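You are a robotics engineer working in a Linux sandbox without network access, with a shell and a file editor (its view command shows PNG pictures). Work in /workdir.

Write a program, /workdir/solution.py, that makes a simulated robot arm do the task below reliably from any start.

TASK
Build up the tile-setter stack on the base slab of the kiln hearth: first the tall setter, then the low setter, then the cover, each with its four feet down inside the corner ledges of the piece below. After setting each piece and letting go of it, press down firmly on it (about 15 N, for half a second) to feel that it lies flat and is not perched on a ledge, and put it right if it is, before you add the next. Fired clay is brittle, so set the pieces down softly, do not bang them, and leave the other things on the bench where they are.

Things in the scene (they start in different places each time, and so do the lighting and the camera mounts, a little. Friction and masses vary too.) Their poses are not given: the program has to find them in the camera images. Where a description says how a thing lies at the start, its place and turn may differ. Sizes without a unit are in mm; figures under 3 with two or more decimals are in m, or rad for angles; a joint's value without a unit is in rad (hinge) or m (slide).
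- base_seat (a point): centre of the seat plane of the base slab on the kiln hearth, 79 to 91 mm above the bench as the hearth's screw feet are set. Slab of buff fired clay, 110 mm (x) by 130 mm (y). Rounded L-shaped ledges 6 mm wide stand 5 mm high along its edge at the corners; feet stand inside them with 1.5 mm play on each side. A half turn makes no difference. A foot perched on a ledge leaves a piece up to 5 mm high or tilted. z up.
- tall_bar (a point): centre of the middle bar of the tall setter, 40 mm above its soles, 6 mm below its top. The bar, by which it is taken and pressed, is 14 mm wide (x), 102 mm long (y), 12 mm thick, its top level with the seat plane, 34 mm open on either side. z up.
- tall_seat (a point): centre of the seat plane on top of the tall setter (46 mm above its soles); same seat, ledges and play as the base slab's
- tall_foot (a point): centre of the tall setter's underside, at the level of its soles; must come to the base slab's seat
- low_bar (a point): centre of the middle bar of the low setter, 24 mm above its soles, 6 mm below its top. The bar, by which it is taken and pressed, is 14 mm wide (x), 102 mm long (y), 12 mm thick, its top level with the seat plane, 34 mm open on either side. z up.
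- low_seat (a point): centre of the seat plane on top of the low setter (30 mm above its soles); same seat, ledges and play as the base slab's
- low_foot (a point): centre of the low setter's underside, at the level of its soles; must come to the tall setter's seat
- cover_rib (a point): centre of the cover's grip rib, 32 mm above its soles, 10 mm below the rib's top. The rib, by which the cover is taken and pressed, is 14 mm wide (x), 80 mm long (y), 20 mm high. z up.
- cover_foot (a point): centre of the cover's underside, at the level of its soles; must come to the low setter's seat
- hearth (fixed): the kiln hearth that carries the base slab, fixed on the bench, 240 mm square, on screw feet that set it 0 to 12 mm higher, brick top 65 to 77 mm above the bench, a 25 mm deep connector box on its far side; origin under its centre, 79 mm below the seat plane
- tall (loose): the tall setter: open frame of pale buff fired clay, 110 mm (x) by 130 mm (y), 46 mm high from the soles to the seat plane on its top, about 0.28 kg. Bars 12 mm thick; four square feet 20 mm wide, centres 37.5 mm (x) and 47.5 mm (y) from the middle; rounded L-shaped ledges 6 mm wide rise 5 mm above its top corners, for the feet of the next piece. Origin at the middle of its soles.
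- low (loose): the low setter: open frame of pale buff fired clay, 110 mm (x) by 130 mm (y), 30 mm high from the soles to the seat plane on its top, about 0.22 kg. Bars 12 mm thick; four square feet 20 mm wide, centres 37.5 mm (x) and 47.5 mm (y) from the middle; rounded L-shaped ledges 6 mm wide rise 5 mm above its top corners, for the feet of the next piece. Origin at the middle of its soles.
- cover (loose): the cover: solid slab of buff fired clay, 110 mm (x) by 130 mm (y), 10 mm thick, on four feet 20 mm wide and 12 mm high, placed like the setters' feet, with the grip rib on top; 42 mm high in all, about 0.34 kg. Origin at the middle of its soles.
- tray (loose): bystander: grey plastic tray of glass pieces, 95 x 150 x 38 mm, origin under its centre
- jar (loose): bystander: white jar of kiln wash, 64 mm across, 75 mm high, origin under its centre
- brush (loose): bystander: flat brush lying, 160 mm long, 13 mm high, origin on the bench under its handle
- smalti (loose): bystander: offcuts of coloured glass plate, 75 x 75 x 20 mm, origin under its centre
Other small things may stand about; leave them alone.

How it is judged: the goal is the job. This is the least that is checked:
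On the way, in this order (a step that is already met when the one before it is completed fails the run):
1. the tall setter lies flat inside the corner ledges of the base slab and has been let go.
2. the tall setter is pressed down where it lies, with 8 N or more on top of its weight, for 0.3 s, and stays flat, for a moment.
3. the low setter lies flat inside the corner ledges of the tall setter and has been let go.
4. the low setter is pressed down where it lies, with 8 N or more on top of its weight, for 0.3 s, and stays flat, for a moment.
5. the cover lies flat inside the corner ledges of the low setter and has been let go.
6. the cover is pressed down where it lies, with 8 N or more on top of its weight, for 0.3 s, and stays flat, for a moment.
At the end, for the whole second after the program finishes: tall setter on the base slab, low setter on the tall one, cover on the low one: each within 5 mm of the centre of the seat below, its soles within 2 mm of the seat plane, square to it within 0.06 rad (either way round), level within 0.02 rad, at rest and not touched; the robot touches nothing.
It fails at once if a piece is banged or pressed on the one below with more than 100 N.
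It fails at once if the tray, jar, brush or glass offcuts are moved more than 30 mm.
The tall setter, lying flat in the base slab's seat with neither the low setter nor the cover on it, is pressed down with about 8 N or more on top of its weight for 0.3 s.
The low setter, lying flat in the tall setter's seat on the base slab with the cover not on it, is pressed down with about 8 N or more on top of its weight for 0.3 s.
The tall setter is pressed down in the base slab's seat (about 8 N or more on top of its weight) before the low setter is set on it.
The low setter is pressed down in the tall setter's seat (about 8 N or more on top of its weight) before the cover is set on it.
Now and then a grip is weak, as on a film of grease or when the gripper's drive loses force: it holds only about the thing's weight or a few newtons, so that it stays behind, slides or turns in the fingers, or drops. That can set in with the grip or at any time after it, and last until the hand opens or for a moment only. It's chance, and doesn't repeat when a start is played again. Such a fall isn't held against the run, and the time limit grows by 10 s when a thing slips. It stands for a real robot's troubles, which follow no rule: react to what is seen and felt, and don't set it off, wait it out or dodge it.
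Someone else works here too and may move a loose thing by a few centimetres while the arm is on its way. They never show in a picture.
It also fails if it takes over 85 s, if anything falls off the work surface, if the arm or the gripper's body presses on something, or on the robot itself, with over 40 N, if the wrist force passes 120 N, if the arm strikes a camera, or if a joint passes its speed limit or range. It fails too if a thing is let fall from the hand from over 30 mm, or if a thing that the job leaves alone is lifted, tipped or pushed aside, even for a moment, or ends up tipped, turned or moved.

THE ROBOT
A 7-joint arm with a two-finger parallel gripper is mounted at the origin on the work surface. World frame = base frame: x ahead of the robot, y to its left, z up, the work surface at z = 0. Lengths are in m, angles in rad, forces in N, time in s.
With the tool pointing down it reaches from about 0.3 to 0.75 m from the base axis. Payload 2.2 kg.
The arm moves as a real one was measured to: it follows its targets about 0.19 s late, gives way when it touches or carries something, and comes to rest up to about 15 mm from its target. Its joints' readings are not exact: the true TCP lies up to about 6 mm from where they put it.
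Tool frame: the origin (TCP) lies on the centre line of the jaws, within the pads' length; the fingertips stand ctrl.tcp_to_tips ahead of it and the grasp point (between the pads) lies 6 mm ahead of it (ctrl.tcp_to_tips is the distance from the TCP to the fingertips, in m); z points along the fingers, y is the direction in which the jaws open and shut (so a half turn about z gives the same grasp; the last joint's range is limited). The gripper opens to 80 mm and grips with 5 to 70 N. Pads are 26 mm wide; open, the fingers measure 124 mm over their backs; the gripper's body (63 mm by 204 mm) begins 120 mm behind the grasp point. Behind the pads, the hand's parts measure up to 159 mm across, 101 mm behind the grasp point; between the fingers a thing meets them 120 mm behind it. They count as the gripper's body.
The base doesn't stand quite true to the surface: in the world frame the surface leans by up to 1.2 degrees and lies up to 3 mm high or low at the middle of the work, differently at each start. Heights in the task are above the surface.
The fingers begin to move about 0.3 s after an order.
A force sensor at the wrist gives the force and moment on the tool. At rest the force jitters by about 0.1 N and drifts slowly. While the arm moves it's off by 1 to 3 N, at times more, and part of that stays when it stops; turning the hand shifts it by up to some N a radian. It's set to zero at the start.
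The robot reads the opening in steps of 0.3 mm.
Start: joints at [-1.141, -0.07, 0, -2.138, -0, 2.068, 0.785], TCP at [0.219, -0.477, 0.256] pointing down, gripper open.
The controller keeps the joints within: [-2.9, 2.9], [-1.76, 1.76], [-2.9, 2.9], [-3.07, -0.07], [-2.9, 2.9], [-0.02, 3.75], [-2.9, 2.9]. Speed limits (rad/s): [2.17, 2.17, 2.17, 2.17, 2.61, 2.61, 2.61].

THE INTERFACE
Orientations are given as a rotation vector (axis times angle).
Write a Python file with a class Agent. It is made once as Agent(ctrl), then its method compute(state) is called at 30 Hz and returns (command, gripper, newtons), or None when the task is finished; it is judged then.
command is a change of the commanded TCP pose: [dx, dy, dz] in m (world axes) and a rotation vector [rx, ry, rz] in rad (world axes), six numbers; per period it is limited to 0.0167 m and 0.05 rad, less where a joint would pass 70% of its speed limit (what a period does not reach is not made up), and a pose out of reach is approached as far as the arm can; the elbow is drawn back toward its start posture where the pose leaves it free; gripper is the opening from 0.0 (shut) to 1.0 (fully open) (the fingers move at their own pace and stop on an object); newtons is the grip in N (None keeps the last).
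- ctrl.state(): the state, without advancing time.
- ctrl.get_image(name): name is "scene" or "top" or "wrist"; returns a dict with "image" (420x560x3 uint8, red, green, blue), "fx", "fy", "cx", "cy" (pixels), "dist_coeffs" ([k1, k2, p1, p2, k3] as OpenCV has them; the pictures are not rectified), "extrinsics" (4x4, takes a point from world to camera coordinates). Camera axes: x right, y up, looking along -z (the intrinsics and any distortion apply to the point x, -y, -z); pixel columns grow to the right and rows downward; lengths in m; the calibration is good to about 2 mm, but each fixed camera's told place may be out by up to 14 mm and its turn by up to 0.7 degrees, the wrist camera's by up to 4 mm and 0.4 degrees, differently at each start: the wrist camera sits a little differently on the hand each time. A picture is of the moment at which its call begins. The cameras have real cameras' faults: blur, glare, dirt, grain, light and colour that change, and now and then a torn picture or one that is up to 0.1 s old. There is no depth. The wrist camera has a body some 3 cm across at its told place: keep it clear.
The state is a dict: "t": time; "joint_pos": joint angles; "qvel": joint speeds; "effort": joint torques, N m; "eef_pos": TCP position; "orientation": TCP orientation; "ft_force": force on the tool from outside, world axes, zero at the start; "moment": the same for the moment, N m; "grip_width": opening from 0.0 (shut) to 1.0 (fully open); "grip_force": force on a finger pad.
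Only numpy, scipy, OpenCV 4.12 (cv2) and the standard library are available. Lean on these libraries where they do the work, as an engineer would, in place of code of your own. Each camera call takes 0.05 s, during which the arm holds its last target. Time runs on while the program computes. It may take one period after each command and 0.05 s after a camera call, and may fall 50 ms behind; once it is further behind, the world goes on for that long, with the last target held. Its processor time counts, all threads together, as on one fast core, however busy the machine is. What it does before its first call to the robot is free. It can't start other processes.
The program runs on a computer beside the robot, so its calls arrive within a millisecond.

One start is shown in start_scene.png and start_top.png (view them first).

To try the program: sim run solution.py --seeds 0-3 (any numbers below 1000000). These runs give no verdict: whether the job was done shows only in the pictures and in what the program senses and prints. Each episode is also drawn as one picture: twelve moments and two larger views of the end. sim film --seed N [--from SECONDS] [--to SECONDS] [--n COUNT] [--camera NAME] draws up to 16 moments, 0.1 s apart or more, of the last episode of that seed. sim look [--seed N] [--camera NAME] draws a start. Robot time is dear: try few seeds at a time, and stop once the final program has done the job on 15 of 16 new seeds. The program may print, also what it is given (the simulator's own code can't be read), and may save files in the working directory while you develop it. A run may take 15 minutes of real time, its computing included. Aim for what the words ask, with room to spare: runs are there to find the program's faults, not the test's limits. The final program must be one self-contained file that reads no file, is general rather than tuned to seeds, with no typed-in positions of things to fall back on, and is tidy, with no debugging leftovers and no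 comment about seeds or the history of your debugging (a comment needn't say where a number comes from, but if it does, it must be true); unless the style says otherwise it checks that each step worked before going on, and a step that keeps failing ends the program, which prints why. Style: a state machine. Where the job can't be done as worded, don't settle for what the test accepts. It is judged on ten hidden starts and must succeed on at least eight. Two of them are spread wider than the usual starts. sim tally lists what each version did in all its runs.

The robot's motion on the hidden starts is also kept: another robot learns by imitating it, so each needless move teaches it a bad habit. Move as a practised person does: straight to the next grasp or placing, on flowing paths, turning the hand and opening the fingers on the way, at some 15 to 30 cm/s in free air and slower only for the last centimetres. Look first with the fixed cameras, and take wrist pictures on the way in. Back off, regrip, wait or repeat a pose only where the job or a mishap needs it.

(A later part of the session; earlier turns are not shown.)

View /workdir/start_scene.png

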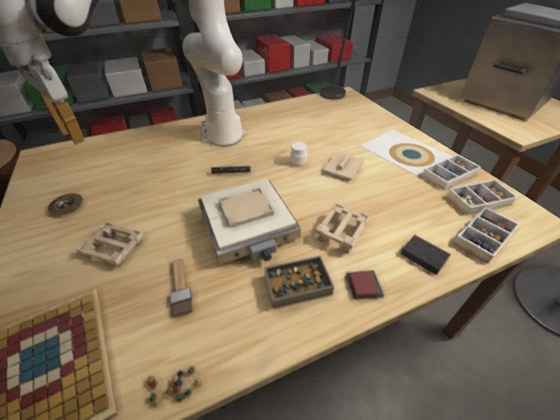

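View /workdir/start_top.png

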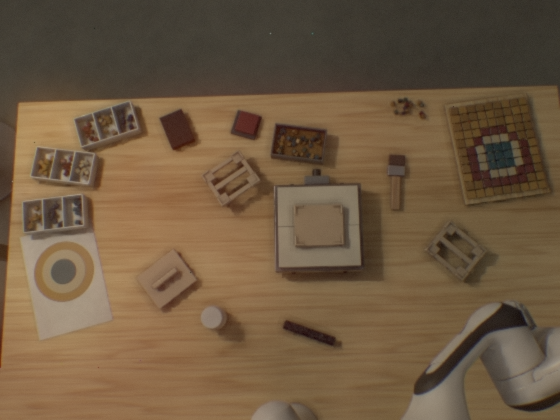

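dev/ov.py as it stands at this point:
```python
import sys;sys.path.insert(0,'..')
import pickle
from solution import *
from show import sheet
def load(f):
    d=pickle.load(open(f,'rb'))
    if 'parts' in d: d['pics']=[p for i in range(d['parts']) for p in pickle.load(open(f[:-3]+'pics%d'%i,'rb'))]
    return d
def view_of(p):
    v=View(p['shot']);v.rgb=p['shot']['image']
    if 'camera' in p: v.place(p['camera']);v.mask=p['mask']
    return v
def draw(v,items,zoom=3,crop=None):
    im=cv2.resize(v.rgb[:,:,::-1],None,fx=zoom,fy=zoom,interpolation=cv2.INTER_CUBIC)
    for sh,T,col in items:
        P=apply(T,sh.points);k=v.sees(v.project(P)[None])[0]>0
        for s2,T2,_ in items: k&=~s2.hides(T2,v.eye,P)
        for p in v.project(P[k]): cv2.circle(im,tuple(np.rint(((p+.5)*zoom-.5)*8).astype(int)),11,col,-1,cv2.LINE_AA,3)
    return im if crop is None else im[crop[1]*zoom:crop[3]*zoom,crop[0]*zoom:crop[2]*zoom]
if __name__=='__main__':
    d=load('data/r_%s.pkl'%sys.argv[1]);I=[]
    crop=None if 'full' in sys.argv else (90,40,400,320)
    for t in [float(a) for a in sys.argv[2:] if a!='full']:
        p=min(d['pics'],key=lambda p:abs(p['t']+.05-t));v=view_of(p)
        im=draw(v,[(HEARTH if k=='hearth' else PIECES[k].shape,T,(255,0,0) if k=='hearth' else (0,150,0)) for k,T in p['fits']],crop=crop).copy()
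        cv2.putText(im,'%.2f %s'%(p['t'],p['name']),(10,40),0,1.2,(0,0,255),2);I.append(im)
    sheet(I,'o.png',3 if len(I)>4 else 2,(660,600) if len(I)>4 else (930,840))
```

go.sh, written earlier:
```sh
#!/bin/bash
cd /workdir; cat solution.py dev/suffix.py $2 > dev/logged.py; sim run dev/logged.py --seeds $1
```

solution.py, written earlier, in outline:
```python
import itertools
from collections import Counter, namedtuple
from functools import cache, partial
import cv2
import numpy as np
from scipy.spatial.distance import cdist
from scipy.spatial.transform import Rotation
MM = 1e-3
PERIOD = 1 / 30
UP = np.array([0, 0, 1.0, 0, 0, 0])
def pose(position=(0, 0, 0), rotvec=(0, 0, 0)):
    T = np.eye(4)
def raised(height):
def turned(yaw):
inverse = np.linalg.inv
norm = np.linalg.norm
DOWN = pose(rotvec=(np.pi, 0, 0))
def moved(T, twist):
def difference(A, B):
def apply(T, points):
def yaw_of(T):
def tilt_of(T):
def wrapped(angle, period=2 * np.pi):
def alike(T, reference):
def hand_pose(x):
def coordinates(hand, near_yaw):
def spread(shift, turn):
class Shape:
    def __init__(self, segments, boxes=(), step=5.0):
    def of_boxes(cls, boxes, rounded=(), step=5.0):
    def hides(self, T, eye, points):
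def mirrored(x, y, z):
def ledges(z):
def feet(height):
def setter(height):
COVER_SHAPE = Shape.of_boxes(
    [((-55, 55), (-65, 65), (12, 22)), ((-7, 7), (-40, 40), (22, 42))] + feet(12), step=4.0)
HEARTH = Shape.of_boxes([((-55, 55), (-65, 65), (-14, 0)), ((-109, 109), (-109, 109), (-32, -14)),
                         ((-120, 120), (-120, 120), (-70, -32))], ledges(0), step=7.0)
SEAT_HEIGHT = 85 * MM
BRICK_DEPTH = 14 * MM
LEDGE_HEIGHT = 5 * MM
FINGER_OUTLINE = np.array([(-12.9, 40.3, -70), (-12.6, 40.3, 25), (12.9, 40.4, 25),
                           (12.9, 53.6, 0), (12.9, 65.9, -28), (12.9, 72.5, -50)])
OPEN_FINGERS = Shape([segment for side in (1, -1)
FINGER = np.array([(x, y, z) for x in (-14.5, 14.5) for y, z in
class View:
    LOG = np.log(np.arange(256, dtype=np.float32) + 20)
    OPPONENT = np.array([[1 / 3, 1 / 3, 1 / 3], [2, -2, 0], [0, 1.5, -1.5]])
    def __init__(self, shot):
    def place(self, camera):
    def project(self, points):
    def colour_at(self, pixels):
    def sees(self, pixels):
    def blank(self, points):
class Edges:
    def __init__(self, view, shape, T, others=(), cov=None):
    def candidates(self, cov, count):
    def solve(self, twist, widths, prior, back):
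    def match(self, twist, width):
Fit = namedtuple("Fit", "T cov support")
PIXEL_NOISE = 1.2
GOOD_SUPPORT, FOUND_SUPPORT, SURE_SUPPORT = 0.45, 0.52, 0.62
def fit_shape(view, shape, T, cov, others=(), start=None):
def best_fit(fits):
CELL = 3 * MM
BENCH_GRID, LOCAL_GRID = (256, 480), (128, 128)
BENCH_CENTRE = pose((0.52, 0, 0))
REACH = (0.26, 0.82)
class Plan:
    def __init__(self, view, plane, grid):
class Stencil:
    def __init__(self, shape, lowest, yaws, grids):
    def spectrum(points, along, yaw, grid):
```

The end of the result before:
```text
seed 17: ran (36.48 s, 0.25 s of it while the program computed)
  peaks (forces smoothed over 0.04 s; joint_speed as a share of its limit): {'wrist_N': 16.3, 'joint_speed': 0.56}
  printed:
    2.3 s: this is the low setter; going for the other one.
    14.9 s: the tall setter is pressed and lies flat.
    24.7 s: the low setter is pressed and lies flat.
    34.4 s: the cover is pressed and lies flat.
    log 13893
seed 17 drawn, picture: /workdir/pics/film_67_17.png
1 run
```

```bash
cd /workdir/dev; cut -c1-180 data/r_13893.txt | awk '$1<3 || $1>17' | grep -v "hearth"
```

```text
0.00 == survey felt_seat None
0.38 == reach felt_seat None
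1.03   piece True 0.61 [ 15.52 -18.37 -17.79   0.22  -0.08   0.58] v [ 224.11  161.46 -174.07] z -17.9 tilt [-0.07 -0.28]
1.28   piece True 0.59 [ 1.45  0.3  -1.03  0.01 -0.16  0.18] v [ 238.86  138.07 -162.85] z -19.0 tilt [-0.23 -0.29]
1.32 == descend felt_seat None
1.50   piece True 0.70 [ 0.47 -0.45  0.29 -0.02  0.02 -0.16] v [ 145.74   35.97 -196.8 ] z -18.7 tilt [-0.21 -0.27]
1.72   piece True 0.65 [ 0.14 -0.01  0.28 -0.08  0.05 -0.05] v [  40.98  -38.61 -180.72] z -18.4 tilt [-0.15 -0.19]
1.93   piece True 0.70 [ 0.07  0.11  0.14 -0.03  0.06 -0.05] v [  7.13  -6.25 -99.54] z -18.2 tilt [-0.09 -0.16]
2.27 == swap_setters felt_seat None
2.90 == reach felt_seat None
17.07   piece True 0.72 [-0.21 -0.   -0.06  0.21  0.12 -0.04] v [-11.66  11.18 -69.2 ] z -1.7 tilt [-0.59 -0.78]
17.40 == grip felt_seat 0.13434843305227245
18.03 == carry felt_seat 0.13434843305227245
18.52   held True [0.35 0.45 0.68 0.67 0.5  0.34] [ -8.41   0.13   2.65   0.16 -12.17   0.05] free [ -8.41   0.13   2.65   0.16 -12.17   0.05] g 45
19.03   held True [0.67] [ -8.41   0.04   2.73   0.29 -12.21   0.02] free [ -8.42  -0.05   2.82   0.43 -12.25  -0.  ] g 45
19.55   held True [0.67] [ -8.36  -0.02   2.81   0.28 -12.07  -0.01] free [ -8.3   -0.08   2.88   0.27 -11.92  -0.05] g 45
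19.80   held True [0.67] [ -8.34  -0.13   2.99   0.23 -11.95   0.01] free [ -8.33  -0.23   3.17   0.18 -11.84   0.03] g 45
20.05   held True [0.7] [ -8.4   -0.2    3.03   0.22 -11.95   0.04] free [ -8.47  -0.27   3.08   0.2  -11.95   0.06] g 45
20.30   held True [0.71] [ -8.46  -0.22   3.08   0.15 -11.85   0.03] free [ -8.52  -0.24   3.14   0.08 -11.75   0.02] g 45
20.55   held True [0.73] [ -8.44  -0.21   3.15   0.09 -11.74   0.01] free [ -8.41  -0.19   3.21   0.03 -11.63  -0.01] g 45
20.55 == set_down felt_seat 0.13434843305227245
21.62   TOUCH set_down True tips -17.48 [-0.44  0.54  3.16  0.17  0.14  0.03]
21.80   held True [0.71] [ -8.54  -0.2    3.32  -0.01 -11.92   0.04] free [ -8.64  -0.19   3.49  -0.1  -12.11   0.06] g 45
21.80   LIE set_down [ 0.59 -0.26 -0.1  -0.4  -0.22  0.01] sup 0.80 tips -17.84 F [-0.63 -0.23  2.12 -0.66  0.16 -0.01]
21.80 == release felt_seat 0.13434843305227245
23.10 == press felt_seat 0.13434843305227245
23.70   TOUCH press True tips -1.06 [-1.79  0.65  7.07  0.31  0.65 -0.01]
24.72   LIE press [ 0.95  0.15 -0.09 -0.01 -0.02 -0.01] sup 0.68 tips -1.36 F [-0.37  0.69 13.06  0.21  0.16 -0.01]
24.72    sup seen/resting 0.72 0.68 rest [ 0.95  0.15 -0.09 -0.01 -0.02 -0.01]
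24.72 == reach felt_seat 0.16436007124779603
26.17   piece True 0.70 [ 18.07 -13.8    5.46   0.23  -0.12   0.45] v [-154.94  228.83 -109.56] z 5.4 tilt [-0.13 -0.22]
26.43   piece True 0.73 [ 0.28  0.77  0.02  0.07 -0.1  -0.01] v [-83.57 155.99 -70.33] z 5.4 tilt [-0.23 -0.29]
26.47 == descend felt_seat 0.16436007124779603
26.65   piece True 0.70 [ 0.48  0.23  0.39  0.1   0.01 -0.06] v [ -70.62  114.81 -112.34] z 5.8 tilt [-0.21 -0.4 ]
26.87   piece True 0.70 [-0.48 -0.15 -0.24  0.   -0.    0.05] v [ 48.56 -12.4  -87.78] z 5.6 tilt [-0.22 -0.4 ]
27.08   piece True 0.72 [-0.01  0.42 -0.45  0.23 -0.12 -0.02] v [ -3.26  15.68 -79.56] z 5.1 tilt [-0.33 -0.62]
27.35 == grip felt_seat 0.16436007124779603
27.98 == carry felt_seat 0.16436007124779603
28.47   held True [0.29 0.55 0.71 0.71 0.25 0.33] [-9.6   0.22  3.07 -0.05 -9.83 -0.14] free [-9.6   0.22  3.07 -0.05 -9.83 -0.14] g 45
28.98   held True [0.61] [-9.61  0.1   3.48  0.03 -9.91 -0.19] free [-9.63 -0.02  3.89  0.1  -9.99 -0.24] g 45
29.50   held True [0.58 0.29 0.44 0.58 0.51 0.32] [-9.34 -0.03  3.5   0.09 -9.8  -0.1 ] free [-9.   -0.17  3.74  0.21 -9.46 -0.02] g 45
29.82   held True [0.59 0.29 0.57 0.59 0.57 0.34] [-9.13  0.04  3.31  0.01 -9.89 -0.03] free [-8.91  0.11  3.12 -0.06 -9.99  0.05] g 45
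30.07   held True [0.68] [-9.17  0.04  2.89 -0.03 -9.96  0.08] free [ -9.21   0.05   2.48  -0.07 -10.03   0.19] g 45
30.32   held True [0.68] [-9.11 -0.02  2.86 -0.02 -9.7   0.16] free [-9.05 -0.08  2.82 -0.   -9.44  0.25] g 45
30.32 == set_down felt_seat 0.16436007124779603
31.38   TOUCH set_down True tips -13.52 [-1.5   0.19  4.23  0.27  0.33  0.07]
31.53   held True [0.69] [-9.06 -0.02  2.77 -0.03 -9.55  0.21] free [-9.01 -0.02  2.69 -0.05 -9.4   0.25] g 45
31.53   LIE set_down [ 0.54  0.13 -1.    0.16 -0.12 -0.11] sup 0.78 tips -13.48 F [-1.13 -0.19  1.2  -0.47  0.3   0.03]
31.53 == release felt_seat 0.16436007124779603
32.80 == press felt_seat 0.16436007124779603
33.40   TOUCH press True tips -0.45 [-1.88  0.38  6.45  0.2   0.63  0.01]
34.42   LIE press [ 0.45 -0.16 -1.4  -0.26  0.12  0.01] sup 0.67 tips -0.78 F [-0.82 -0.16 13.45 -0.05  0.3  -0.  ]
34.42    sup seen/resting 0.72 0.67 rest [ 0.53  0.11 -0.07 -0.01 -0.01 -0.45]
34.42 == withdraw felt_seat 0.20646053526664035
```

```bash
cd /workdir; for n in 104 105 106 107 116 117 118 119 120 121 122 123; do sim look --seed $n --camera top; done | tee dev/looks.txt | head -3; python3 - <<'EOF'
import re,cv2,pickle,glob,numpy as np
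fs=re.findall(r'/\S+png',open('/workdir/dev/looks.txt').read())
S={f:pickle.load(open(f,'rb'))['im'][0][1]['image'] for f in glob.glob('/workdir/dev/data/p0_*') if int(f.split('_')[-2])>=20}
g=lambda im: cv2.Laplacian(cv2.GaussianBlur(cv2.resize(im.mean(2).astype(np.float32),(280,210),interpolation=cv2.INTER_AREA),(0,0),1.5),-1).ravel()
for f in fs:
    a=g(cv2.imread(f)); b=max(S,key=lambda k:np.corrcoef(a,g(S[k]))[0,1]); print(f,b[-16:])
EOF
```

```text
picture: /workdir/pics/look_5.png
picture: /workdir/pics/look_6.png
picture: /workdir/pics/look_7.png
/workdir/pics/look_5.png /p0_22_18718.pkl
/workdir/pics/look_6.png /p0_20_18721.pkl
/workdir/pics/look_7.png /p0_21_18724.pkl
```

```bash
cd /workdir; for n in 116 117 118 120 121 122; do sim look --seed $n --camera top; done > dev/looks.txt; python3 - <<'EOF'
import re,cv2,pickle,glob,numpy as np
fs=re.findall(r'/\S+png',open('/workdir/dev/looks.txt').read())
S={f:pickle.load(open(f,'rb'))['im'][0][1]['image'] for f in glob.glob('/workdir/dev/data/p0_*') if int(f.split('_')[-2])>=20}
g=lambda im: cv2.Laplacian(cv2.GaussianBlur(cv2.resize(im.mean(2).astype(np.float32),(280,210),interpolation=cv2.INTER_AREA),(0,0),1.5),-1).ravel()
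for f in fs:
    a=g(cv2.imread(f)); b=max(S,key=lambda k:np.corrcoef(a,g(S[k]))[0,1]); print(f,b[-16:])
EOF
```

```text
/workdir/pics/look_17.png /p0_32_21572.pkl
/workdir/pics/look_18.png /p0_33_21626.pkl
/workdir/pics/look_19.png /p0_34_21678.pkl
/workdir/pics/look_20.png /p0_36_22517.pkl
/workdir/pics/look_21.png /p0_37_22573.pkl
/workdir/pics/look_22.png /p0_38_22576.pkl
```

```bash
cd /workdir; dev/go.sh 105,106,117,120
```

```text
seed 105: ran (34.61 s, 0.46 s of it while the program computed)
  peaks (forces smoothed over 0.04 s; joint_speed as a share of its limit): {'wrist_N': 16.01, 'joint_speed': 0.58}; upsets: ['tall was moved 29 mm at 3.5 s']
  printed:
    12.2 s: the tall setter is pressed and lies flat.
    21.7 s: the low setter is pressed and lies flat.
    32.5 s: the cover is pressed and lies flat.
    log 12647
seed 106: ran (33.34 s, 0.31 s of it while the program computed)
  peaks (forces smoothed over 0.04 s; joint_speed as a share of its limit): {'wrist_N': 16.06, 'joint_speed': 0.55}
  printed:
    11.7 s: the tall setter is pressed and lies flat.
    21.5 s: the low setter is pressed and lies flat.
    31.3 s: the cover is pressed and lies flat.
    log 76254
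seed 117: ran (33.36 s, 0.34 s of it while the program computed)
  peaks (forces smoothed over 0.04 s; joint_speed as a share of its limit): {'wrist_N': 16.91, 'joint_speed': 0.42}; upsets: ['tall was moved 29 mm at 1.6 s']
  printed:
    10.7 s: the tall setter is pressed and lies flat.
    21.5 s: the low setter is pressed and lies flat.
    31.3 s: the cover is pressed and lies flat.
    log 33595
seed 120: ran (13.46 s, 0.57 s of it while the program computed)
  peaks (forces smoothed over 0.04 s; joint_speed as a share of its limit): {'wrist_N': 4.81, 'joint_speed': 0.39}
  printed:
    Stopped 11.5583 the tall setter and its seat cannot be lined up
    log 18727
seed 105 drawn, picture: /workdir/pics/film_71_105.png
seed 106 drawn, picture: /workdir/pics/film_71_106.png
seed 117 drawn, picture: /workdir/pics/film_71_117.png
seed 120 drawn, picture: /workdir/pics/film_71_120.png
4 run
```

```bash
cd /workdir/dev; cut -c1-180 data/r_18727.txt | head -60; python3 ov.py 18727 7 7.5 8 10 full
```

View /workdir/dev/o.png

```text
0.00 == survey felt_seat None
0.52 == reach felt_seat None
3.10   piece True 0.52 [ 0.35 18.4  -1.82 -0.01 -0.    0.12] v [ 12.78 289.21 -92.9 ] z -2.0 tilt [0.   0.03]
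3.33 == descend felt_seat None
3.38   piece True 0.54 [ 0.59  0.63  0.06 -0.28  0.11 -0.03] v [  48.07  275.33 -105.77] z -1.9 tilt [0.12 0.31]
3.60   piece True 0.61 [ 0.35 -0.65  0.4  -0.04 -0.02 -0.02] v [  30.2   112.22 -110.19] z -1.5 tilt [0.1  0.35]
3.82   piece True 0.67 [ 0.09 -0.07  0.25 -0.01 -0.13 -0.1 ] v [  -1.11   28.33 -106.92] z -1.3 tilt [-0.03  0.36]
4.03   piece True 0.66 [ 0.07  0.16 -0.4   0.02  0.04  0.01] v [ 15.54  -9.98 -92.56] z -1.7 tilt [0.01 0.34]
4.30 == grip felt_seat None
4.93 == carry felt_seat None
5.42   held True [0.67] [-0.39  0.2  -0.89  0.1  -0.14  0.07] free [-0.42  0.4  -0.93  0.19 -0.13  0.15] g 45
5.93   held True [0.61] [-0.54  0.27 -0.83  0.15 -0.19  0.12] free [-0.7   0.34 -0.77  0.2  -0.25  0.16] g 45
6.45   held True [0.64] [-0.44  0.3  -0.79  0.15 -0.15  0.1 ] free [-0.33  0.34 -0.74  0.15 -0.11  0.08] g 45
6.83   held True [0.6] [-0.32  0.38 -0.79  0.14 -0.14  0.07] free [-0.21  0.45 -0.8   0.12 -0.13  0.03] g 45
6.83   hearth False 0.66 [  5.34 -28.92   0.     0.     0.     0.  ] v [ 139.04 -290.62    5.36] tilt [-0.09  0.08]
7.08   held True [0.59] [-0.27  0.38 -0.63  0.14 -0.11  0.05] free [-0.23  0.38 -0.47  0.14 -0.08  0.03] g 45
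7.08   hearth False 0.66 [  0.1  -11.34   0.     0.     0.     0.  ] v [  93.72 -184.53  -32.18] tilt [-0.09  0.08]
7.33   held True [0.61] [-0.28  0.39 -0.56  0.12 -0.1   0.05] free [-0.28  0.41 -0.5   0.1  -0.08  0.06] g 45
7.33   hearth False 0.39 [0. 0. 0. 0. 0. 0.] v [ 17.77 -91.36 -44.63] tilt [-0.09  0.08]
7.57   held True [0.67] [-0.22  0.4  -0.59  0.12 -0.08  0.06] free [-0.17  0.41 -0.62  0.13 -0.07  0.06] g 45
7.57   hearth False 0.43 [0. 0. 0. 0. 0. 0.] v [ 11.41 -66.93  -1.01] tilt [-0.09  0.08]
7.82   held True [0.67] [-0.33  0.38 -0.56  0.14 -0.13  0.06] free [-0.44  0.37 -0.53  0.16 -0.18  0.06] g 45
7.82   hearth False 0.42 [0. 0. 0. 0. 0. 0.] v [-1.93  0.79 -1.65] tilt [-0.09  0.08]
8.07   held True [0.62] [-0.45  0.39 -0.54  0.14 -0.15  0.06] free [-0.56  0.39 -0.52  0.14 -0.17  0.06] g 45
8.07   hearth False 0.39 [0. 0. 0. 0. 0. 0.] v [ 0.46  3.98 -0.07] tilt [-0.09  0.08]
8.32   held True [0.62] [-0.54  0.37 -0.52  0.14 -0.18  0.08] free [-0.64  0.35 -0.5   0.15 -0.21  0.1 ] g 45
8.32   hearth False 0.39 [0. 0. 0. 0. 0. 0.] v [1.17 7.34 0.03] tilt [-0.09  0.08]
8.57   held True [0.62] [-0.68  0.36 -0.52  0.13 -0.19  0.12] free [-0.81  0.35 -0.52  0.11 -0.2   0.17] g 45
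8.57   hearth False 0.39 [0. 0. 0. 0. 0. 0.] v [-0.81 -3.91  0.49] tilt [-0.09  0.08]
8.82   held True [0.62] [-0.75  0.35 -0.51  0.12 -0.2   0.15] free [-0.82  0.34 -0.51  0.11 -0.21  0.17] g 45
8.82   hearth False 0.38 [0. 0. 0. 0. 0. 0.] v [2.74 3.72 2.31] tilt [-0.09  0.08]
9.07   held True [0.52 0.33 0.47 0.53 0.44 0.28] [-0.77  0.35 -0.51  0.11 -0.2   0.16] free [-1.22  0.22 -0.61  0.23 -0.73  0.25] g 45
9.07   hearth False 0.35 [0. 0. 0. 0. 0. 0.] v [-1.2   0.86 -1.14] tilt [-0.09  0.08]
9.31   held True [0.63] [-0.77  0.34 -0.52  0.11 -0.2   0.17] free [-0.77  0.34 -0.53  0.11 -0.2   0.18] g 45
9.31   hearth False 0.39 [0. 0. 0. 0. 0. 0.] v [-2.68 -1.76 -2.99] tilt [-0.09  0.08]
9.56   held True [0.62] [-0.79  0.34 -0.52  0.11 -0.21  0.18] free [-0.81  0.34 -0.52  0.11 -0.21  0.18] g 45
9.56   hearth False 0.38 [0. 0. 0. 0. 0. 0.] v [-0.31  0.35 -0.08] tilt [-0.09  0.08]
9.81   held True [0.65] [-0.79  0.34 -0.54  0.11 -0.21  0.18] free [-0.79  0.34 -0.56  0.11 -0.21  0.18] g 45
9.81   hearth False 0.39 [0. 0. 0. 0. 0. 0.] v [ 0.98 -1.97  1.51] tilt [-0.09  0.08]
10.06   held True [0.46 0.29 0.39 0.47 0.43 0.26] [-0.77  0.36 -0.55  0.1  -0.19  0.17] free [-1.13  0.23 -0.62  0.21 -0.64  0.28] g 45
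10.06   hearth False 0.34 [0. 0. 0. 0. 0. 0.] v [ 1.07 -0.91  0.32] tilt [-0.09  0.08]
10.28   held True [0.62] [-0.79  0.35 -0.53  0.11 -0.2   0.17] free [-0.81  0.34 -0.51  0.12 -0.21  0.17] g 45
10.28   hearth False 0.39 [0. 0. 0. 0. 0. 0.] v [ 0.5   1.86 -0.18] tilt [-0.09  0.08]
10.53   held True [0.62] [-0.79  0.34 -0.52  0.11 -0.2   0.18] free [-0.78  0.34 -0.51  0.11 -0.21  0.19] g 45
10.53   hearth False 0.40 [0. 0. 0. 0. 0. 0.] v [ 1.55 -2.17  2.37] tilt [-0.09  0.08]
10.78   held False [0.35 0.24 0.32 0.36 0.32 0.22] [-0.79  0.34 -0.52  0.11 -0.2   0.18] free [-1.34  0.27 -0.7   0.19 -0.84  0.25] g 45
10.78   hearth False 0.31 [0. 0. 0. 0. 0. 0.] v [-0.    1.4   0.08] tilt [-0.09  0.08]
11.03   held True [0.63] [-0.79  0.34 -0.51  0.11 -0.21  0.18] free [-0.79  0.34 -0.51  0.12 -0.21  0.18] g 45
11.03   hearth False 0.38 [0. 0. 0. 0. 0. 0.] v [-0.59 -2.43 -0.23] tilt [-0.09  0.08]
11.28   held True [0.62] [-0.8   0.34 -0.51  0.12 -0.21  0.17] free [-0.81  0.34 -0.51  0.12 -0.22  0.16] g 45
11.28   hearth False 0.38 [0. 0. 0. 0. 0. 0.] v [-0.88 -1.9  -1.05] tilt [-0.09  0.08]
11.53   held True [0.61] [-0.8   0.34 -0.51  0.12 -0.21  0.17] free [-0.81  0.33 -0.5   0.12 -0.21  0.17] g 45
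11.53   hearth False 0.37 [0. 0. 0. 0. 0. 0.] v [-0.51 -1.23 -0.4 ] tilt [-0.09  0.08]
```

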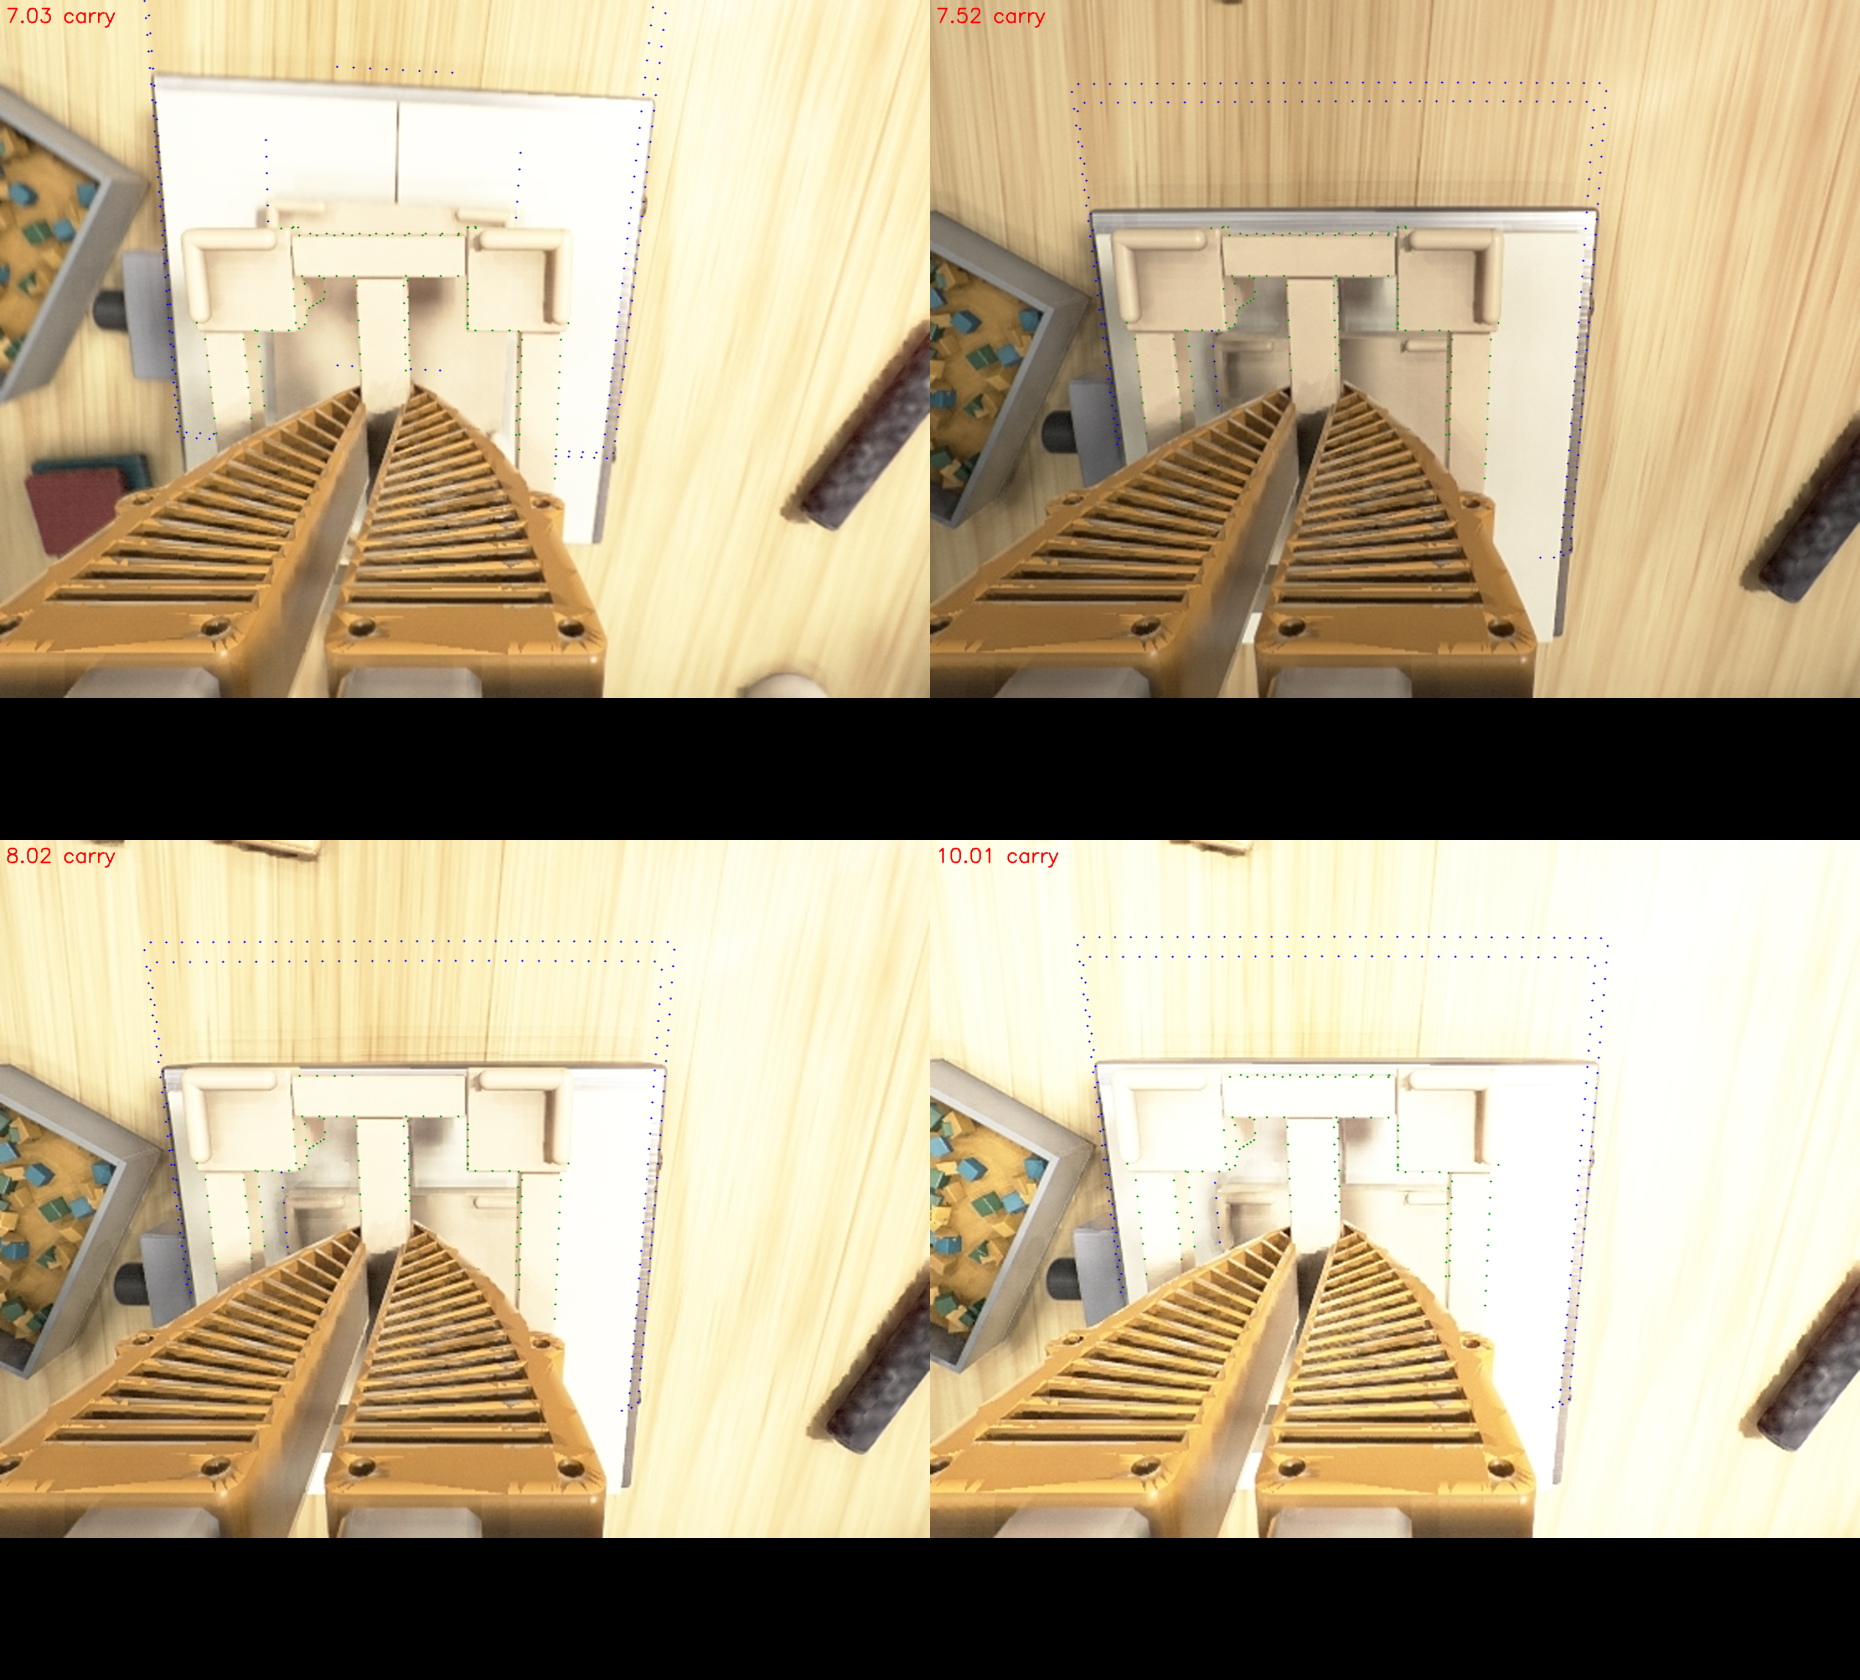

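```bash
cd /workdir/dev; cat > hs.py <<'EOF'
import sys;sys.path.insert(0,'..')
from solution import *
from ov import load,view_of
import glob
np.set_printoptions(precision=1,suppress=True,linewidth=200)
U=np.array([1e3,1e3,1e3,57.3,57.3,57.3])
for f in sorted(glob.glob('data/r_%s.pkl'%(sys.argv[1] if len(sys.argv)>1 else '*'))):
    try: d=load(f)
    except Exception: continue
    P=d['pics']
    top,scene=View(P[1]['shot']),View(P[2]['shot']);S=find_hearth(top,scene)
    fr=[p for p in P if p['name'] in('carry','set_down') and len(p['fits'])==2 and p['fits'][0][0]==0][:8]
    if not fr: continue
    final=fr[-1]['fits'][1][1]; S=alike(S,final)
    print(f,'final',difference(final,S)*U)
    for p in fr[:int(sys.argv[2]) if len(sys.argv)>2 else 3]:
        v=view_of(p);v.hand=pose(p['st']['eef_pos'],p['st']['orientation'])
        fit=fit_shape(v,HEARTH,S,SURVEY_DOUBT,[(TALL.shape,p['fits'][0][1])])
        e=Edges(v,HEARTH,fit.T,[(TALL.shape,p['fits'][0][1])])
        print('   %.2f d %.0f sup %.2f n %d'%(p['t'],norm(v.hand[:2,3]-final[:2,3])*1e3,fit.support,e.count),difference(fit.T,S if len(sys.argv)>1 else final)*U,'sd',np.sqrt(np.diag(fit.cov))[:3]*1e3)
EOF
export OMP_NUM_THREADS=1; python3 hs.py 18727 8; python3 hs.py;  python3 ov.py 18727 6.4 6.83 full
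```

View /workdir/dev/o.png

```text
data/r_18727.pkl final [  5.4 -40.3   0.    0.    0.    0. ]
   6.78 d 127 sup 0.64 n 156 [ 1.8 11.7 -2.2 -0.2  0.1  0.4] sd [0.3 0.6 0.4]
   7.03 d 63 sup 0.57 n 183 [ 0.8 14.8 -1.5  0.1  0.2 -0.1] sd [0.4 0.4 0.4]
   7.28 d 27 sup 0.58 n 160 [ 0.1 15.2 -2.  -0.1 -0.5  0.2] sd [0.5 0.3 0.4]
   7.52 d 5 sup 0.67 n 156 [ 1.5  2.8 -2.1 -0.6  0.6  0.1] sd [0.6 0.2 0.4]
   7.77 d 3 sup 0.67 n 152 [ 1.4  1.5 -2.1 -0.6  0.4  0.1] sd [0.6 0.3 0.4]
   8.02 d 2 sup 0.61 n 153 [ 1.3  1.4 -2.2 -0.5  0.4  0. ] sd [0.6 0.3 0.5]
   8.27 d 2 sup 0.61 n 153 [ 1.4  1.6 -2.2 -0.4  0.5 -0. ] sd [0.6 0.3 0.5]
   8.52 d 1 sup 0.58 n 154 [ 1.4  1.7 -2.2 -0.4  0.5 -0. ] sd [0.6 0.3 0.5]
data/r_12478.pkl final [-15.9 -10.5   7.9   0.1   0.2   0.4]
   9.13 d 65 sup 0.65 n 143 [-0.3 -0.3 -0.3 -0.2 -0.1 -0.1] sd [0.3 0.5 0.3]
   9.38 d 9 sup 0.72 n 195 [ 0.6  0.2 -1.3 -0.4  0.5  0.2] sd [0.3 0.2 0.3]
   9.62 d 12 sup 0.79 n 186 [ 0.5  0.1 -1.4  0.  -0.2 -0. ] sd [0.3 0.2 0.3]
data/r_12647.pkl final [-13.  -20.7   0.2  -0.4   0.5   1.2]
   7.29 d 68 sup 0.53 n 109 [ 0.1 10.1 -0.6  0.3 -0.2  0.2] sd [0.4 0.3 0.8]
   7.54 d 26 sup 0.65 n 169 [ 3.2 -0.9  5.8  0.3 -0.3 -0.2] sd [0.5 0.2 0.5]
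   7.79 d 16 sup 0.64 n 171 [-3.7 -1.5  8.6  0.2 -0.3 -0.2] sd [0.7 0.2 0.5]
data/r_13893.pkl final [ 18.9 -14.7   4.6   0.4  -0.    0.5]
   9.35 d 96 sup 0.62 n 163 [ 1.1  1.3 -0.4 -0.7 -0.2 -0.3] sd [0.3 0.3 0.8]
   9.60 d 69 sup 0.75 n 135 [ 0.8  0.8 -0.4 -0.4 -0.3 -0.3] sd [0.3 0.3 1.1]
   9.85 d 40 sup 0.67 n 144 [ 1.5 -0.2 -4.  -1.  -0.5 -0.5] sd [0.4 0.3 0.8]
data/r_18727.pkl final [  5.4 -40.3   0.    0.    0.    0. ]
   6.78 d 127 sup 0.64 n 156 [-3.6 52.  -2.2 -0.2  0.1  0.4] sd [0.3 0.6 0.4]
   7.03 d 63 sup 0.57 n 183 [-4.7 55.  -1.5  0.1  0.2 -0.1] sd [0.4 0.4 0.4]
   7.28 d 27 sup 0.58 n 160 [-5.3 55.5 -2.  -0.1 -0.5  0.2] sd [0.5 0.3 0.4]
data/r_21851.pkl final [-11.7  -6.3   3.7  -0.5   0.7   0.6]
   7.53 d 74 sup 0.63 n 87 [  5.4   1.8 -12.1   0.4  -0.6   0.1] sd [1.1 0.9 1.6]
   7.78 d 8 sup 0.67 n 178 [-0.5 -0.7  0.9  0.4 -0.3  0.1] sd [0.4 0.2 0.4]
   8.03 d 7 sup 0.75 n 187 [-0.2 -0.2  0.7  0.  -0.3  0. ] sd [0.4 0.2 0.3]
data/r_33458.pkl final [ 15.  -21.8  -1.   -0.    0.7   0.5]
   5.56 d 69 sup 0.63 n 162 [-2.2 -0.4  0.8  0.2 -0.6 -0. ] sd [0.4 0.4 0.5]
   5.81 d 25 sup 0.65 n 162 [-2.9  8.7  0.2  0.1 -0.1  0.1] sd [0.5 0.3 0.4]
   6.06 d 23 sup 0.77 n 186 [-0.3 -0.5 -1.2  0.1 -0.9  0.1] sd [0.5 0.3 0.3]
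data/r_33595.pkl final [ 11.2 -12.2   3.6   0.7   0.1   1.1]
   6.04 d 75 sup 0.60 n 142 [-1.   0.5  1.7 -0.7 -0.  -0.7] sd [0.3 0.4 0.3]
   6.29 d 15 sup 0.69 n 163 [-0.4  0.5  1.5 -0.9 -0.1 -0.1] sd [0.4 0.3 0.4]
   6.54 d 8 sup 0.73 n 182 [-0.1 -0.2  0.6 -0.1  0.  -0.1] sd [0.4 0.2 0.3]
data/r_34428.pkl final [  1.8 -11.4   0.5  -0.5   0.3   0.9]
   5.02 d 69 sup 0.57 n 156 [-1.5 -1.3 -0.1  0.  -0.6 -0.6] sd [0.3 0.5 0.4]
   5.27 d 12 sup 0.68 n 194 [-0.5  0.2 -0.3 -0.3 -0.4  0.1] sd [0.4 0.2 0.4]
   5.52 d 14 sup 0.69 n 179 [ 2.5 -1.2  4.2  0.1 -0.2 -0.1] sd [0.5 0.2 0.4]
data/r_37168.pkl final [-14.2  -4.1   6.    0.6  -0.2   0.5]
   7.51 d 95 sup 0.56 n 127 [ 1.3  3.5  2.1 -0.5  0.4 -0.2] sd [0.4 0.4 0.7]
   7.76 d 31 sup 0.66 n 148 [  6.7   0.6 -21.8  -0.9   0.1  -0.3] sd [0.6 0.3 1.2]
   7.98 d 8 sup 0.72 n 193 [ 0.4 -0.3  0.2 -0.2  0.4 -0.1] sd [0.3 0.2 0.3]
data/r_40546.pkl final [ 3.6 -1.2  2.1  0.1 -0.9  0.7]
   10.34 d 88 sup 0.56 n 148 [ 1.1  7.9  5.5 -0.5  1.1 -0.2] sd [0.3 0.4 0.6]
   10.59 d 38 sup 0.72 n 151 [ 1.9  0.6 -3.  -0.4  0.2 -0. ] sd [0.3 0.2 0.9]
   10.84 d 7 sup 0.66 n 185 [ 2.8 -0.3  1.9 -0.4  1.5  0.6] sd [0.5 0.2 0.3]
data/r_52347.pkl final [ 8.4 10.8  2.6 -1.1  0.2  0.8]
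   9.67 d 101 sup 0.64 n 141 [-1.4 -2.  -2.2  1.2 -0.1 -0.6] sd [0.3 0.4 0.4]
   9.92 d 59 sup 0.65 n 163 [-1.  -1.3 -2.1  0.8 -0.3 -0.5] sd [0.4 0.4 0.3]
   10.17 d 20 sup 0.63 n 176 [-0.7 -0.  -1.   0.1 -1.1 -0.1] sd [0.3 0.3 0.4]
data/r_54379.pkl final [ 1.8  0.8 -0.2  0.9 -0.4  0.3]
   7.63 d 81 sup 0.72 n 143 [ 0.7  1.  -0.1 -0.4  0.   0.1] sd [0.3 0.6 0.3]
   7.88 d 23 sup 0.75 n 182 [ 0.1  0.1  0.1 -0.2 -0.   0. ] sd [0.3 0.2 0.3]
   8.13 d 1 sup 0.76 n 185 [ 0.   0.3  0.1 -0.3  0.   0. ] sd [0.4 0.2 0.3]
data/r_60033.pkl final [-0.6  6.4  0.6  0.3 -0.1  0.6]
   7.99 d 28 sup 0.61 n 192 [ 0.3 -0.7 -0.1  0.3  0.6 -0.5] sd [0.3 0.3 0.3]
   8.24 d 7 sup 0.78 n 182 [ 0.4  0.3  0.1 -0.3  0.8 -0.2] sd [0.4 0.2 0.3]
   8.49 d 3 sup 0.81 n 183 [ 0.4  0.4  0.5 -0.4  0.6 -0.1] sd [0.3 0.2 0.3]
data/r_658.pkl final [-4.2 -1.8 -0.9  0.1  0.4  1.2]
   7.55 d 71 sup 0.52 n 153 [ 1.5 -0.6 -1.5 -0.2 -0.4 -0.3] sd [0.5 0.4 0.9]
   7.83 d 9 sup 0.75 n 181 [-0.2 -0.1  0.7  0.3 -0.1 -0. ] sd [0.4 0.2 0.3]
   8.12 d 2 sup 0.78 n 190 [-0.8 -0.2  1.6  0.2 -0.4 -0. ] sd [0.5 0.2 0.3]
data/r_67677.pkl final [12.3 -3.2 12.3 -0.7  0.1  1. ]
   5.53 d 54 sup 0.66 n 165 [-1.3 -2.1  2.6  0.6 -0.2 -0.3] sd [0.3 0.4 0.3]
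   5.78 d 21 sup 0.69 n 183 [-0.4 -0.  -0.2  0.1 -0.1  0.1] sd [0.3 0.3 0.3]
   6.03 d 7 sup 0.74 n 182 [ 0.3 -0.4 -0.4  0.2  0.1 -0. ] sd [0.4 0.2 0.3]
data/r_70744.pkl final [ 4.6  3.1  3.8  0.   0.4 -0. ]
   7.92 d 46 sup 0.60 n 161 [ -4.7 -10.7  10.1   0.4  -0.2   0.2] sd [0.6 0.4 0.8]
   8.18 d 7 sup 0.64 n 190 [-1.  -0.4  1.9  0.  -0.2  0. ] sd [0.5 0.2 0.4]
   8.43 d 11 sup 0.75 n 189 [-0.2 -0.5  0.4  0.1 -0.   0. ] sd [0.4 0.2 0.3]
data/r_73644.pkl final [ 4.5 -5.9  6.4  0.2  0.6  0.7]
   7.05 d 91 sup 0.58 n 115 [ 1.1  1.5 -3.2 -0.7 -0.7 -0.4] sd [0.6 0.5 1.7]
   7.30 d 21 sup 0.71 n 164 [ 0.1  0.6 -0.4 -0.3 -0.2 -0.1] sd [0.4 0.2 0.4]
   7.55 d 3 sup 0.83 n 186 [-0.   0.1 -1.3  0.1 -0.5 -0. ] sd [0.3 0.2 0.3]
data/r_76254.pkl final [ 3.9  6.3 -2.2  0.2 -0.1  0.7]
   7.16 d 81 sup 0.55 n 124 [ -0.5 -10.6   3.   -0.3  -0.1  -0.4] sd [1.3 0.7 3.7]
   7.41 d 23 sup 0.68 n 147 [  4.8   0.9 -12.5  -0.1   0.2  -0. ] sd [0.8 0.3 2.2]
   7.66 d 2 sup 0.79 n 184 [-0.7 -0.5  1.2  0.2 -0.4 -0.1] sd [0.4 0.2 0.3]
data/r_80296.pkl final [19.9 -1.9  1.5 -0.8 -0.7  0.1]
   7.16 d 44 sup 0.73 n 154 [ 0.6 -0.2  0.4 -0.1  0.5 -0.1] sd [0.4 0.3 0.4]
   7.41 d 13 sup 0.63 n 163 [-0.4 -0.4  3.   0.4  0.8  0.1] sd [0.4 0.3 0.5]
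   7.66 d 8 sup 0.72 n 185 [-0.2 -0.3  0.9  0.2  0.2  0. ] sd [0.4 0.2 0.3]
data/r_82417.pkl final [  5.5 -16.4   0.    0.    0.    0. ]
   6.69 d 88 sup 0.64 n 161 [-1.2  6.2  7.  -0.4 -0.8 -0.2] sd [0.3 0.7 0.3]
data/r_91198.pkl final [-0.2  9.6  3.3 -0.1 -0.7  0.2]
   7.70 d 80 sup 0.64 n 142 [  1.7  -0.2 -14.2  -0.2   0.9  -0.1] sd [0.4 0.3 2.3]
   7.93 d 48 sup 0.79 n 131 [ 0.  -0.2  0.8 -0.1  0.2 -0.1] sd [0.3 0.3 0.4]
   8.18 d 24 sup 0.76 n 177 [-0.1 -0.3  1.6 -0.3  0.6 -0.1] sd [0.3 0.2 0.4]
data/r_96612.pkl final [0. 0. 0. 0. 0. 0.]
   6.74 d 74 sup 0.42 n 133 [ 4.8 -9.2 -0.3 -0.3  0.2 -0.3] sd [0.8 0.4 1.2]
```

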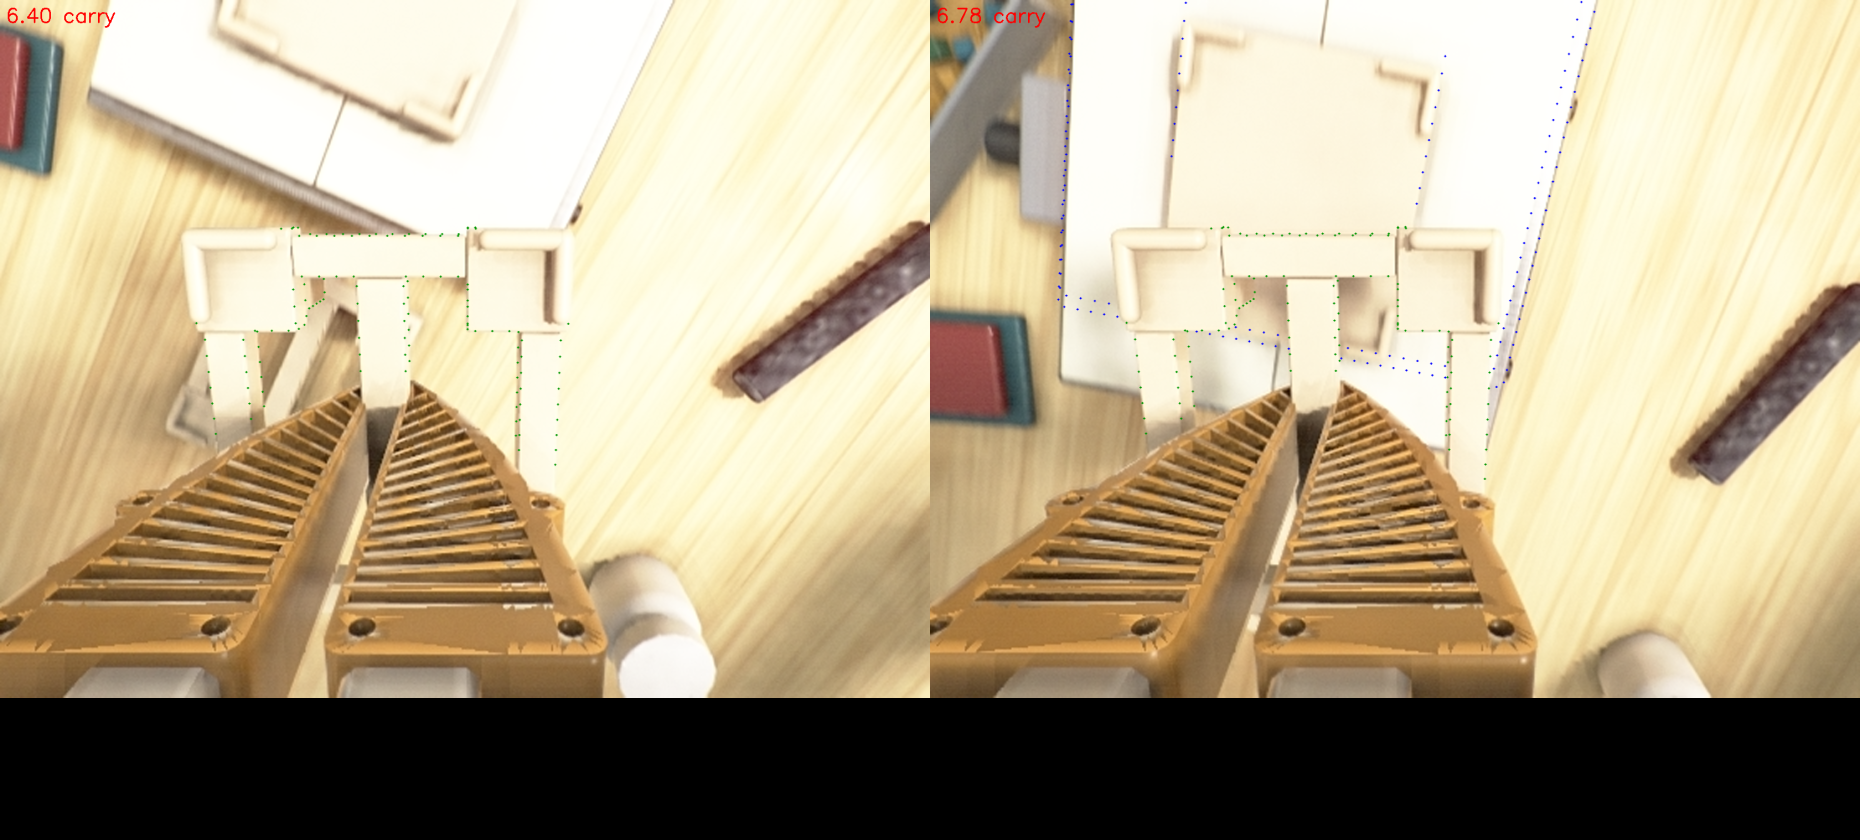

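```bash
cd /workdir/dev; cat > hd.py <<'EOF'
import sys;sys.path.insert(0,'..')
from solution import *
from ov import load
import glob,pickle
out=[]
for f in sorted(glob.glob('data/r_*.pkl')):
    try: d=load(f)
    except Exception: continue
    P=d['pics']
    if not any(p['name']=='set_down' for p in P): continue
    top,scene=View(P[1]['shot']),View(P[2]['shot']);S=find_hearth(top,scene)
    i=[k for k,p in enumerate(P) if p['name']=='set_down'][0]
    j=max(k for k in range(i) if P[k]['name']=='descend')
    final=P[i]['fits'][1][1]; S=alike(S,final)
    for p in P[j:i]:
        if p['name']=='carry' and norm(p['st']['eef_pos'][:2]-final[:2,3])<0.13:
            out.append(dict(key=f[7:-4],p=p,S=S,final=final,d=norm(p['st']['eef_pos'][:2]-final[:2,3]),piece=P[j]['fits'][0][1]))
pickle.dump(out[:50],open('data/hd0','wb'));pickle.dump(out[50:],open('data/hd1','wb'));print(len(out))
EOF
cat > he.py <<'EOF'
import sys,time;sys.path.insert(0,'..')
from solution import *
import solution as S_
from ov import view_of
import pickle
np.set_printoptions(precision=1,suppress=True,linewidth=200)
D=pickle.load(open('data/hd0','rb'))+pickle.load(open('data/hd1','rb'))
def blank_shape(v,shape,T):
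    for box in shape.boxes:
        v.blank(apply(T,np.array(list(itertools.product(*(box+np.array([-1.2,1.2])*MM))))))
def base(v,S,H): return fit_shape(v,HEARTH,S,SURVEY_DOUBT,[(TALL.shape,H)])
def blanked(v,S,H):
    blank_shape(v,TALL.shape,H); return fit_shape(v,HEARTH,S,SURVEY_DOUBT)
def two(v,S,H):
    blank_shape(v,TALL.shape,H); a=fit_shape(v,HEARTH,S,SURVEY_DOUBT)
    return best_fit([a,fit_shape(v,HEARTH,a.T,spread((5,5,7),(0.4,0.4,0.6)))])
def two_nb(v,S,H):
    o=[(TALL.shape,H)];a=fit_shape(v,HEARTH,S,SURVEY_DOUBT,o)
    return best_fit([a,fit_shape(v,HEARTH,a.T,spread((5,5,7),(0.4,0.4,0.6)),o)])
def run(fn,verbose=False):
    rng=np.random.default_rng(0);R=[];t=0
    for e in D:
        for k in range(4):
            S=e['S'] if k==0 else moved(e['final'],np.r_[rng.uniform(-24,24,2),rng.normal(0,5)]*MM@np.eye(3,6)+np.radians(np.r_[0,0,0,rng.normal(0,.55,3)]))
            v=view_of(e['p']);v.mask=v.mask.copy();t0=time.process_time();f=fn(v,S,e['p']['fits'][0][1]);t+=time.process_time()-t0
            r=difference(f.T,e['final'])*1e3
            R.append((e['d'],norm(r[:2]),abs(r[2]),f.support))
    R=np.array(R);s=fn.__name__.ljust(9)+'%.0f ms'%(t/len(R)*1e3)
    for lo,hi in((0,.02),(.02,.045),(.045,.09),(.09,.13)):
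        r=R[(R[:,0]>=lo)&(R[:,0]<hi)];ok=(r[:,1]<2.5)&(r[:,2]<3)
        s+=' | n%d ok %.2f lat>8 %.2f sup %.2f/%.2f'%(len(r),ok.mean(),(r[:,1]>8).mean(),r[ok,3].mean(),r[~ok,3].mean() if (~ok).any() else 0)
    print(s)
if __name__=='__main__':
    for fn in (base,blanked,two_nb,two): run(fn)
EOF
export OMP_NUM_THREADS=1; python3 hd.py; python3 he.py
```

```text
Traceback (most recent call last):
  File "/workdir/dev/hd.py", line 13, in <module>
    j=max(k for k in range(i) if P[k]['name']=='descend')
ValueError: max() iterable argument is empty
Traceback (most recent call last):
  File "/workdir/dev/he.py", line 7, in <module>
    D=pickle.load(open('data/hd0','rb'))+pickle.load(open('data/hd1','rb'))
                  ~~~~^^^^^^^^^^^^^^^^^
FileNotFoundError: [Errno 2] No such file or directory: 'data/hd0'
```

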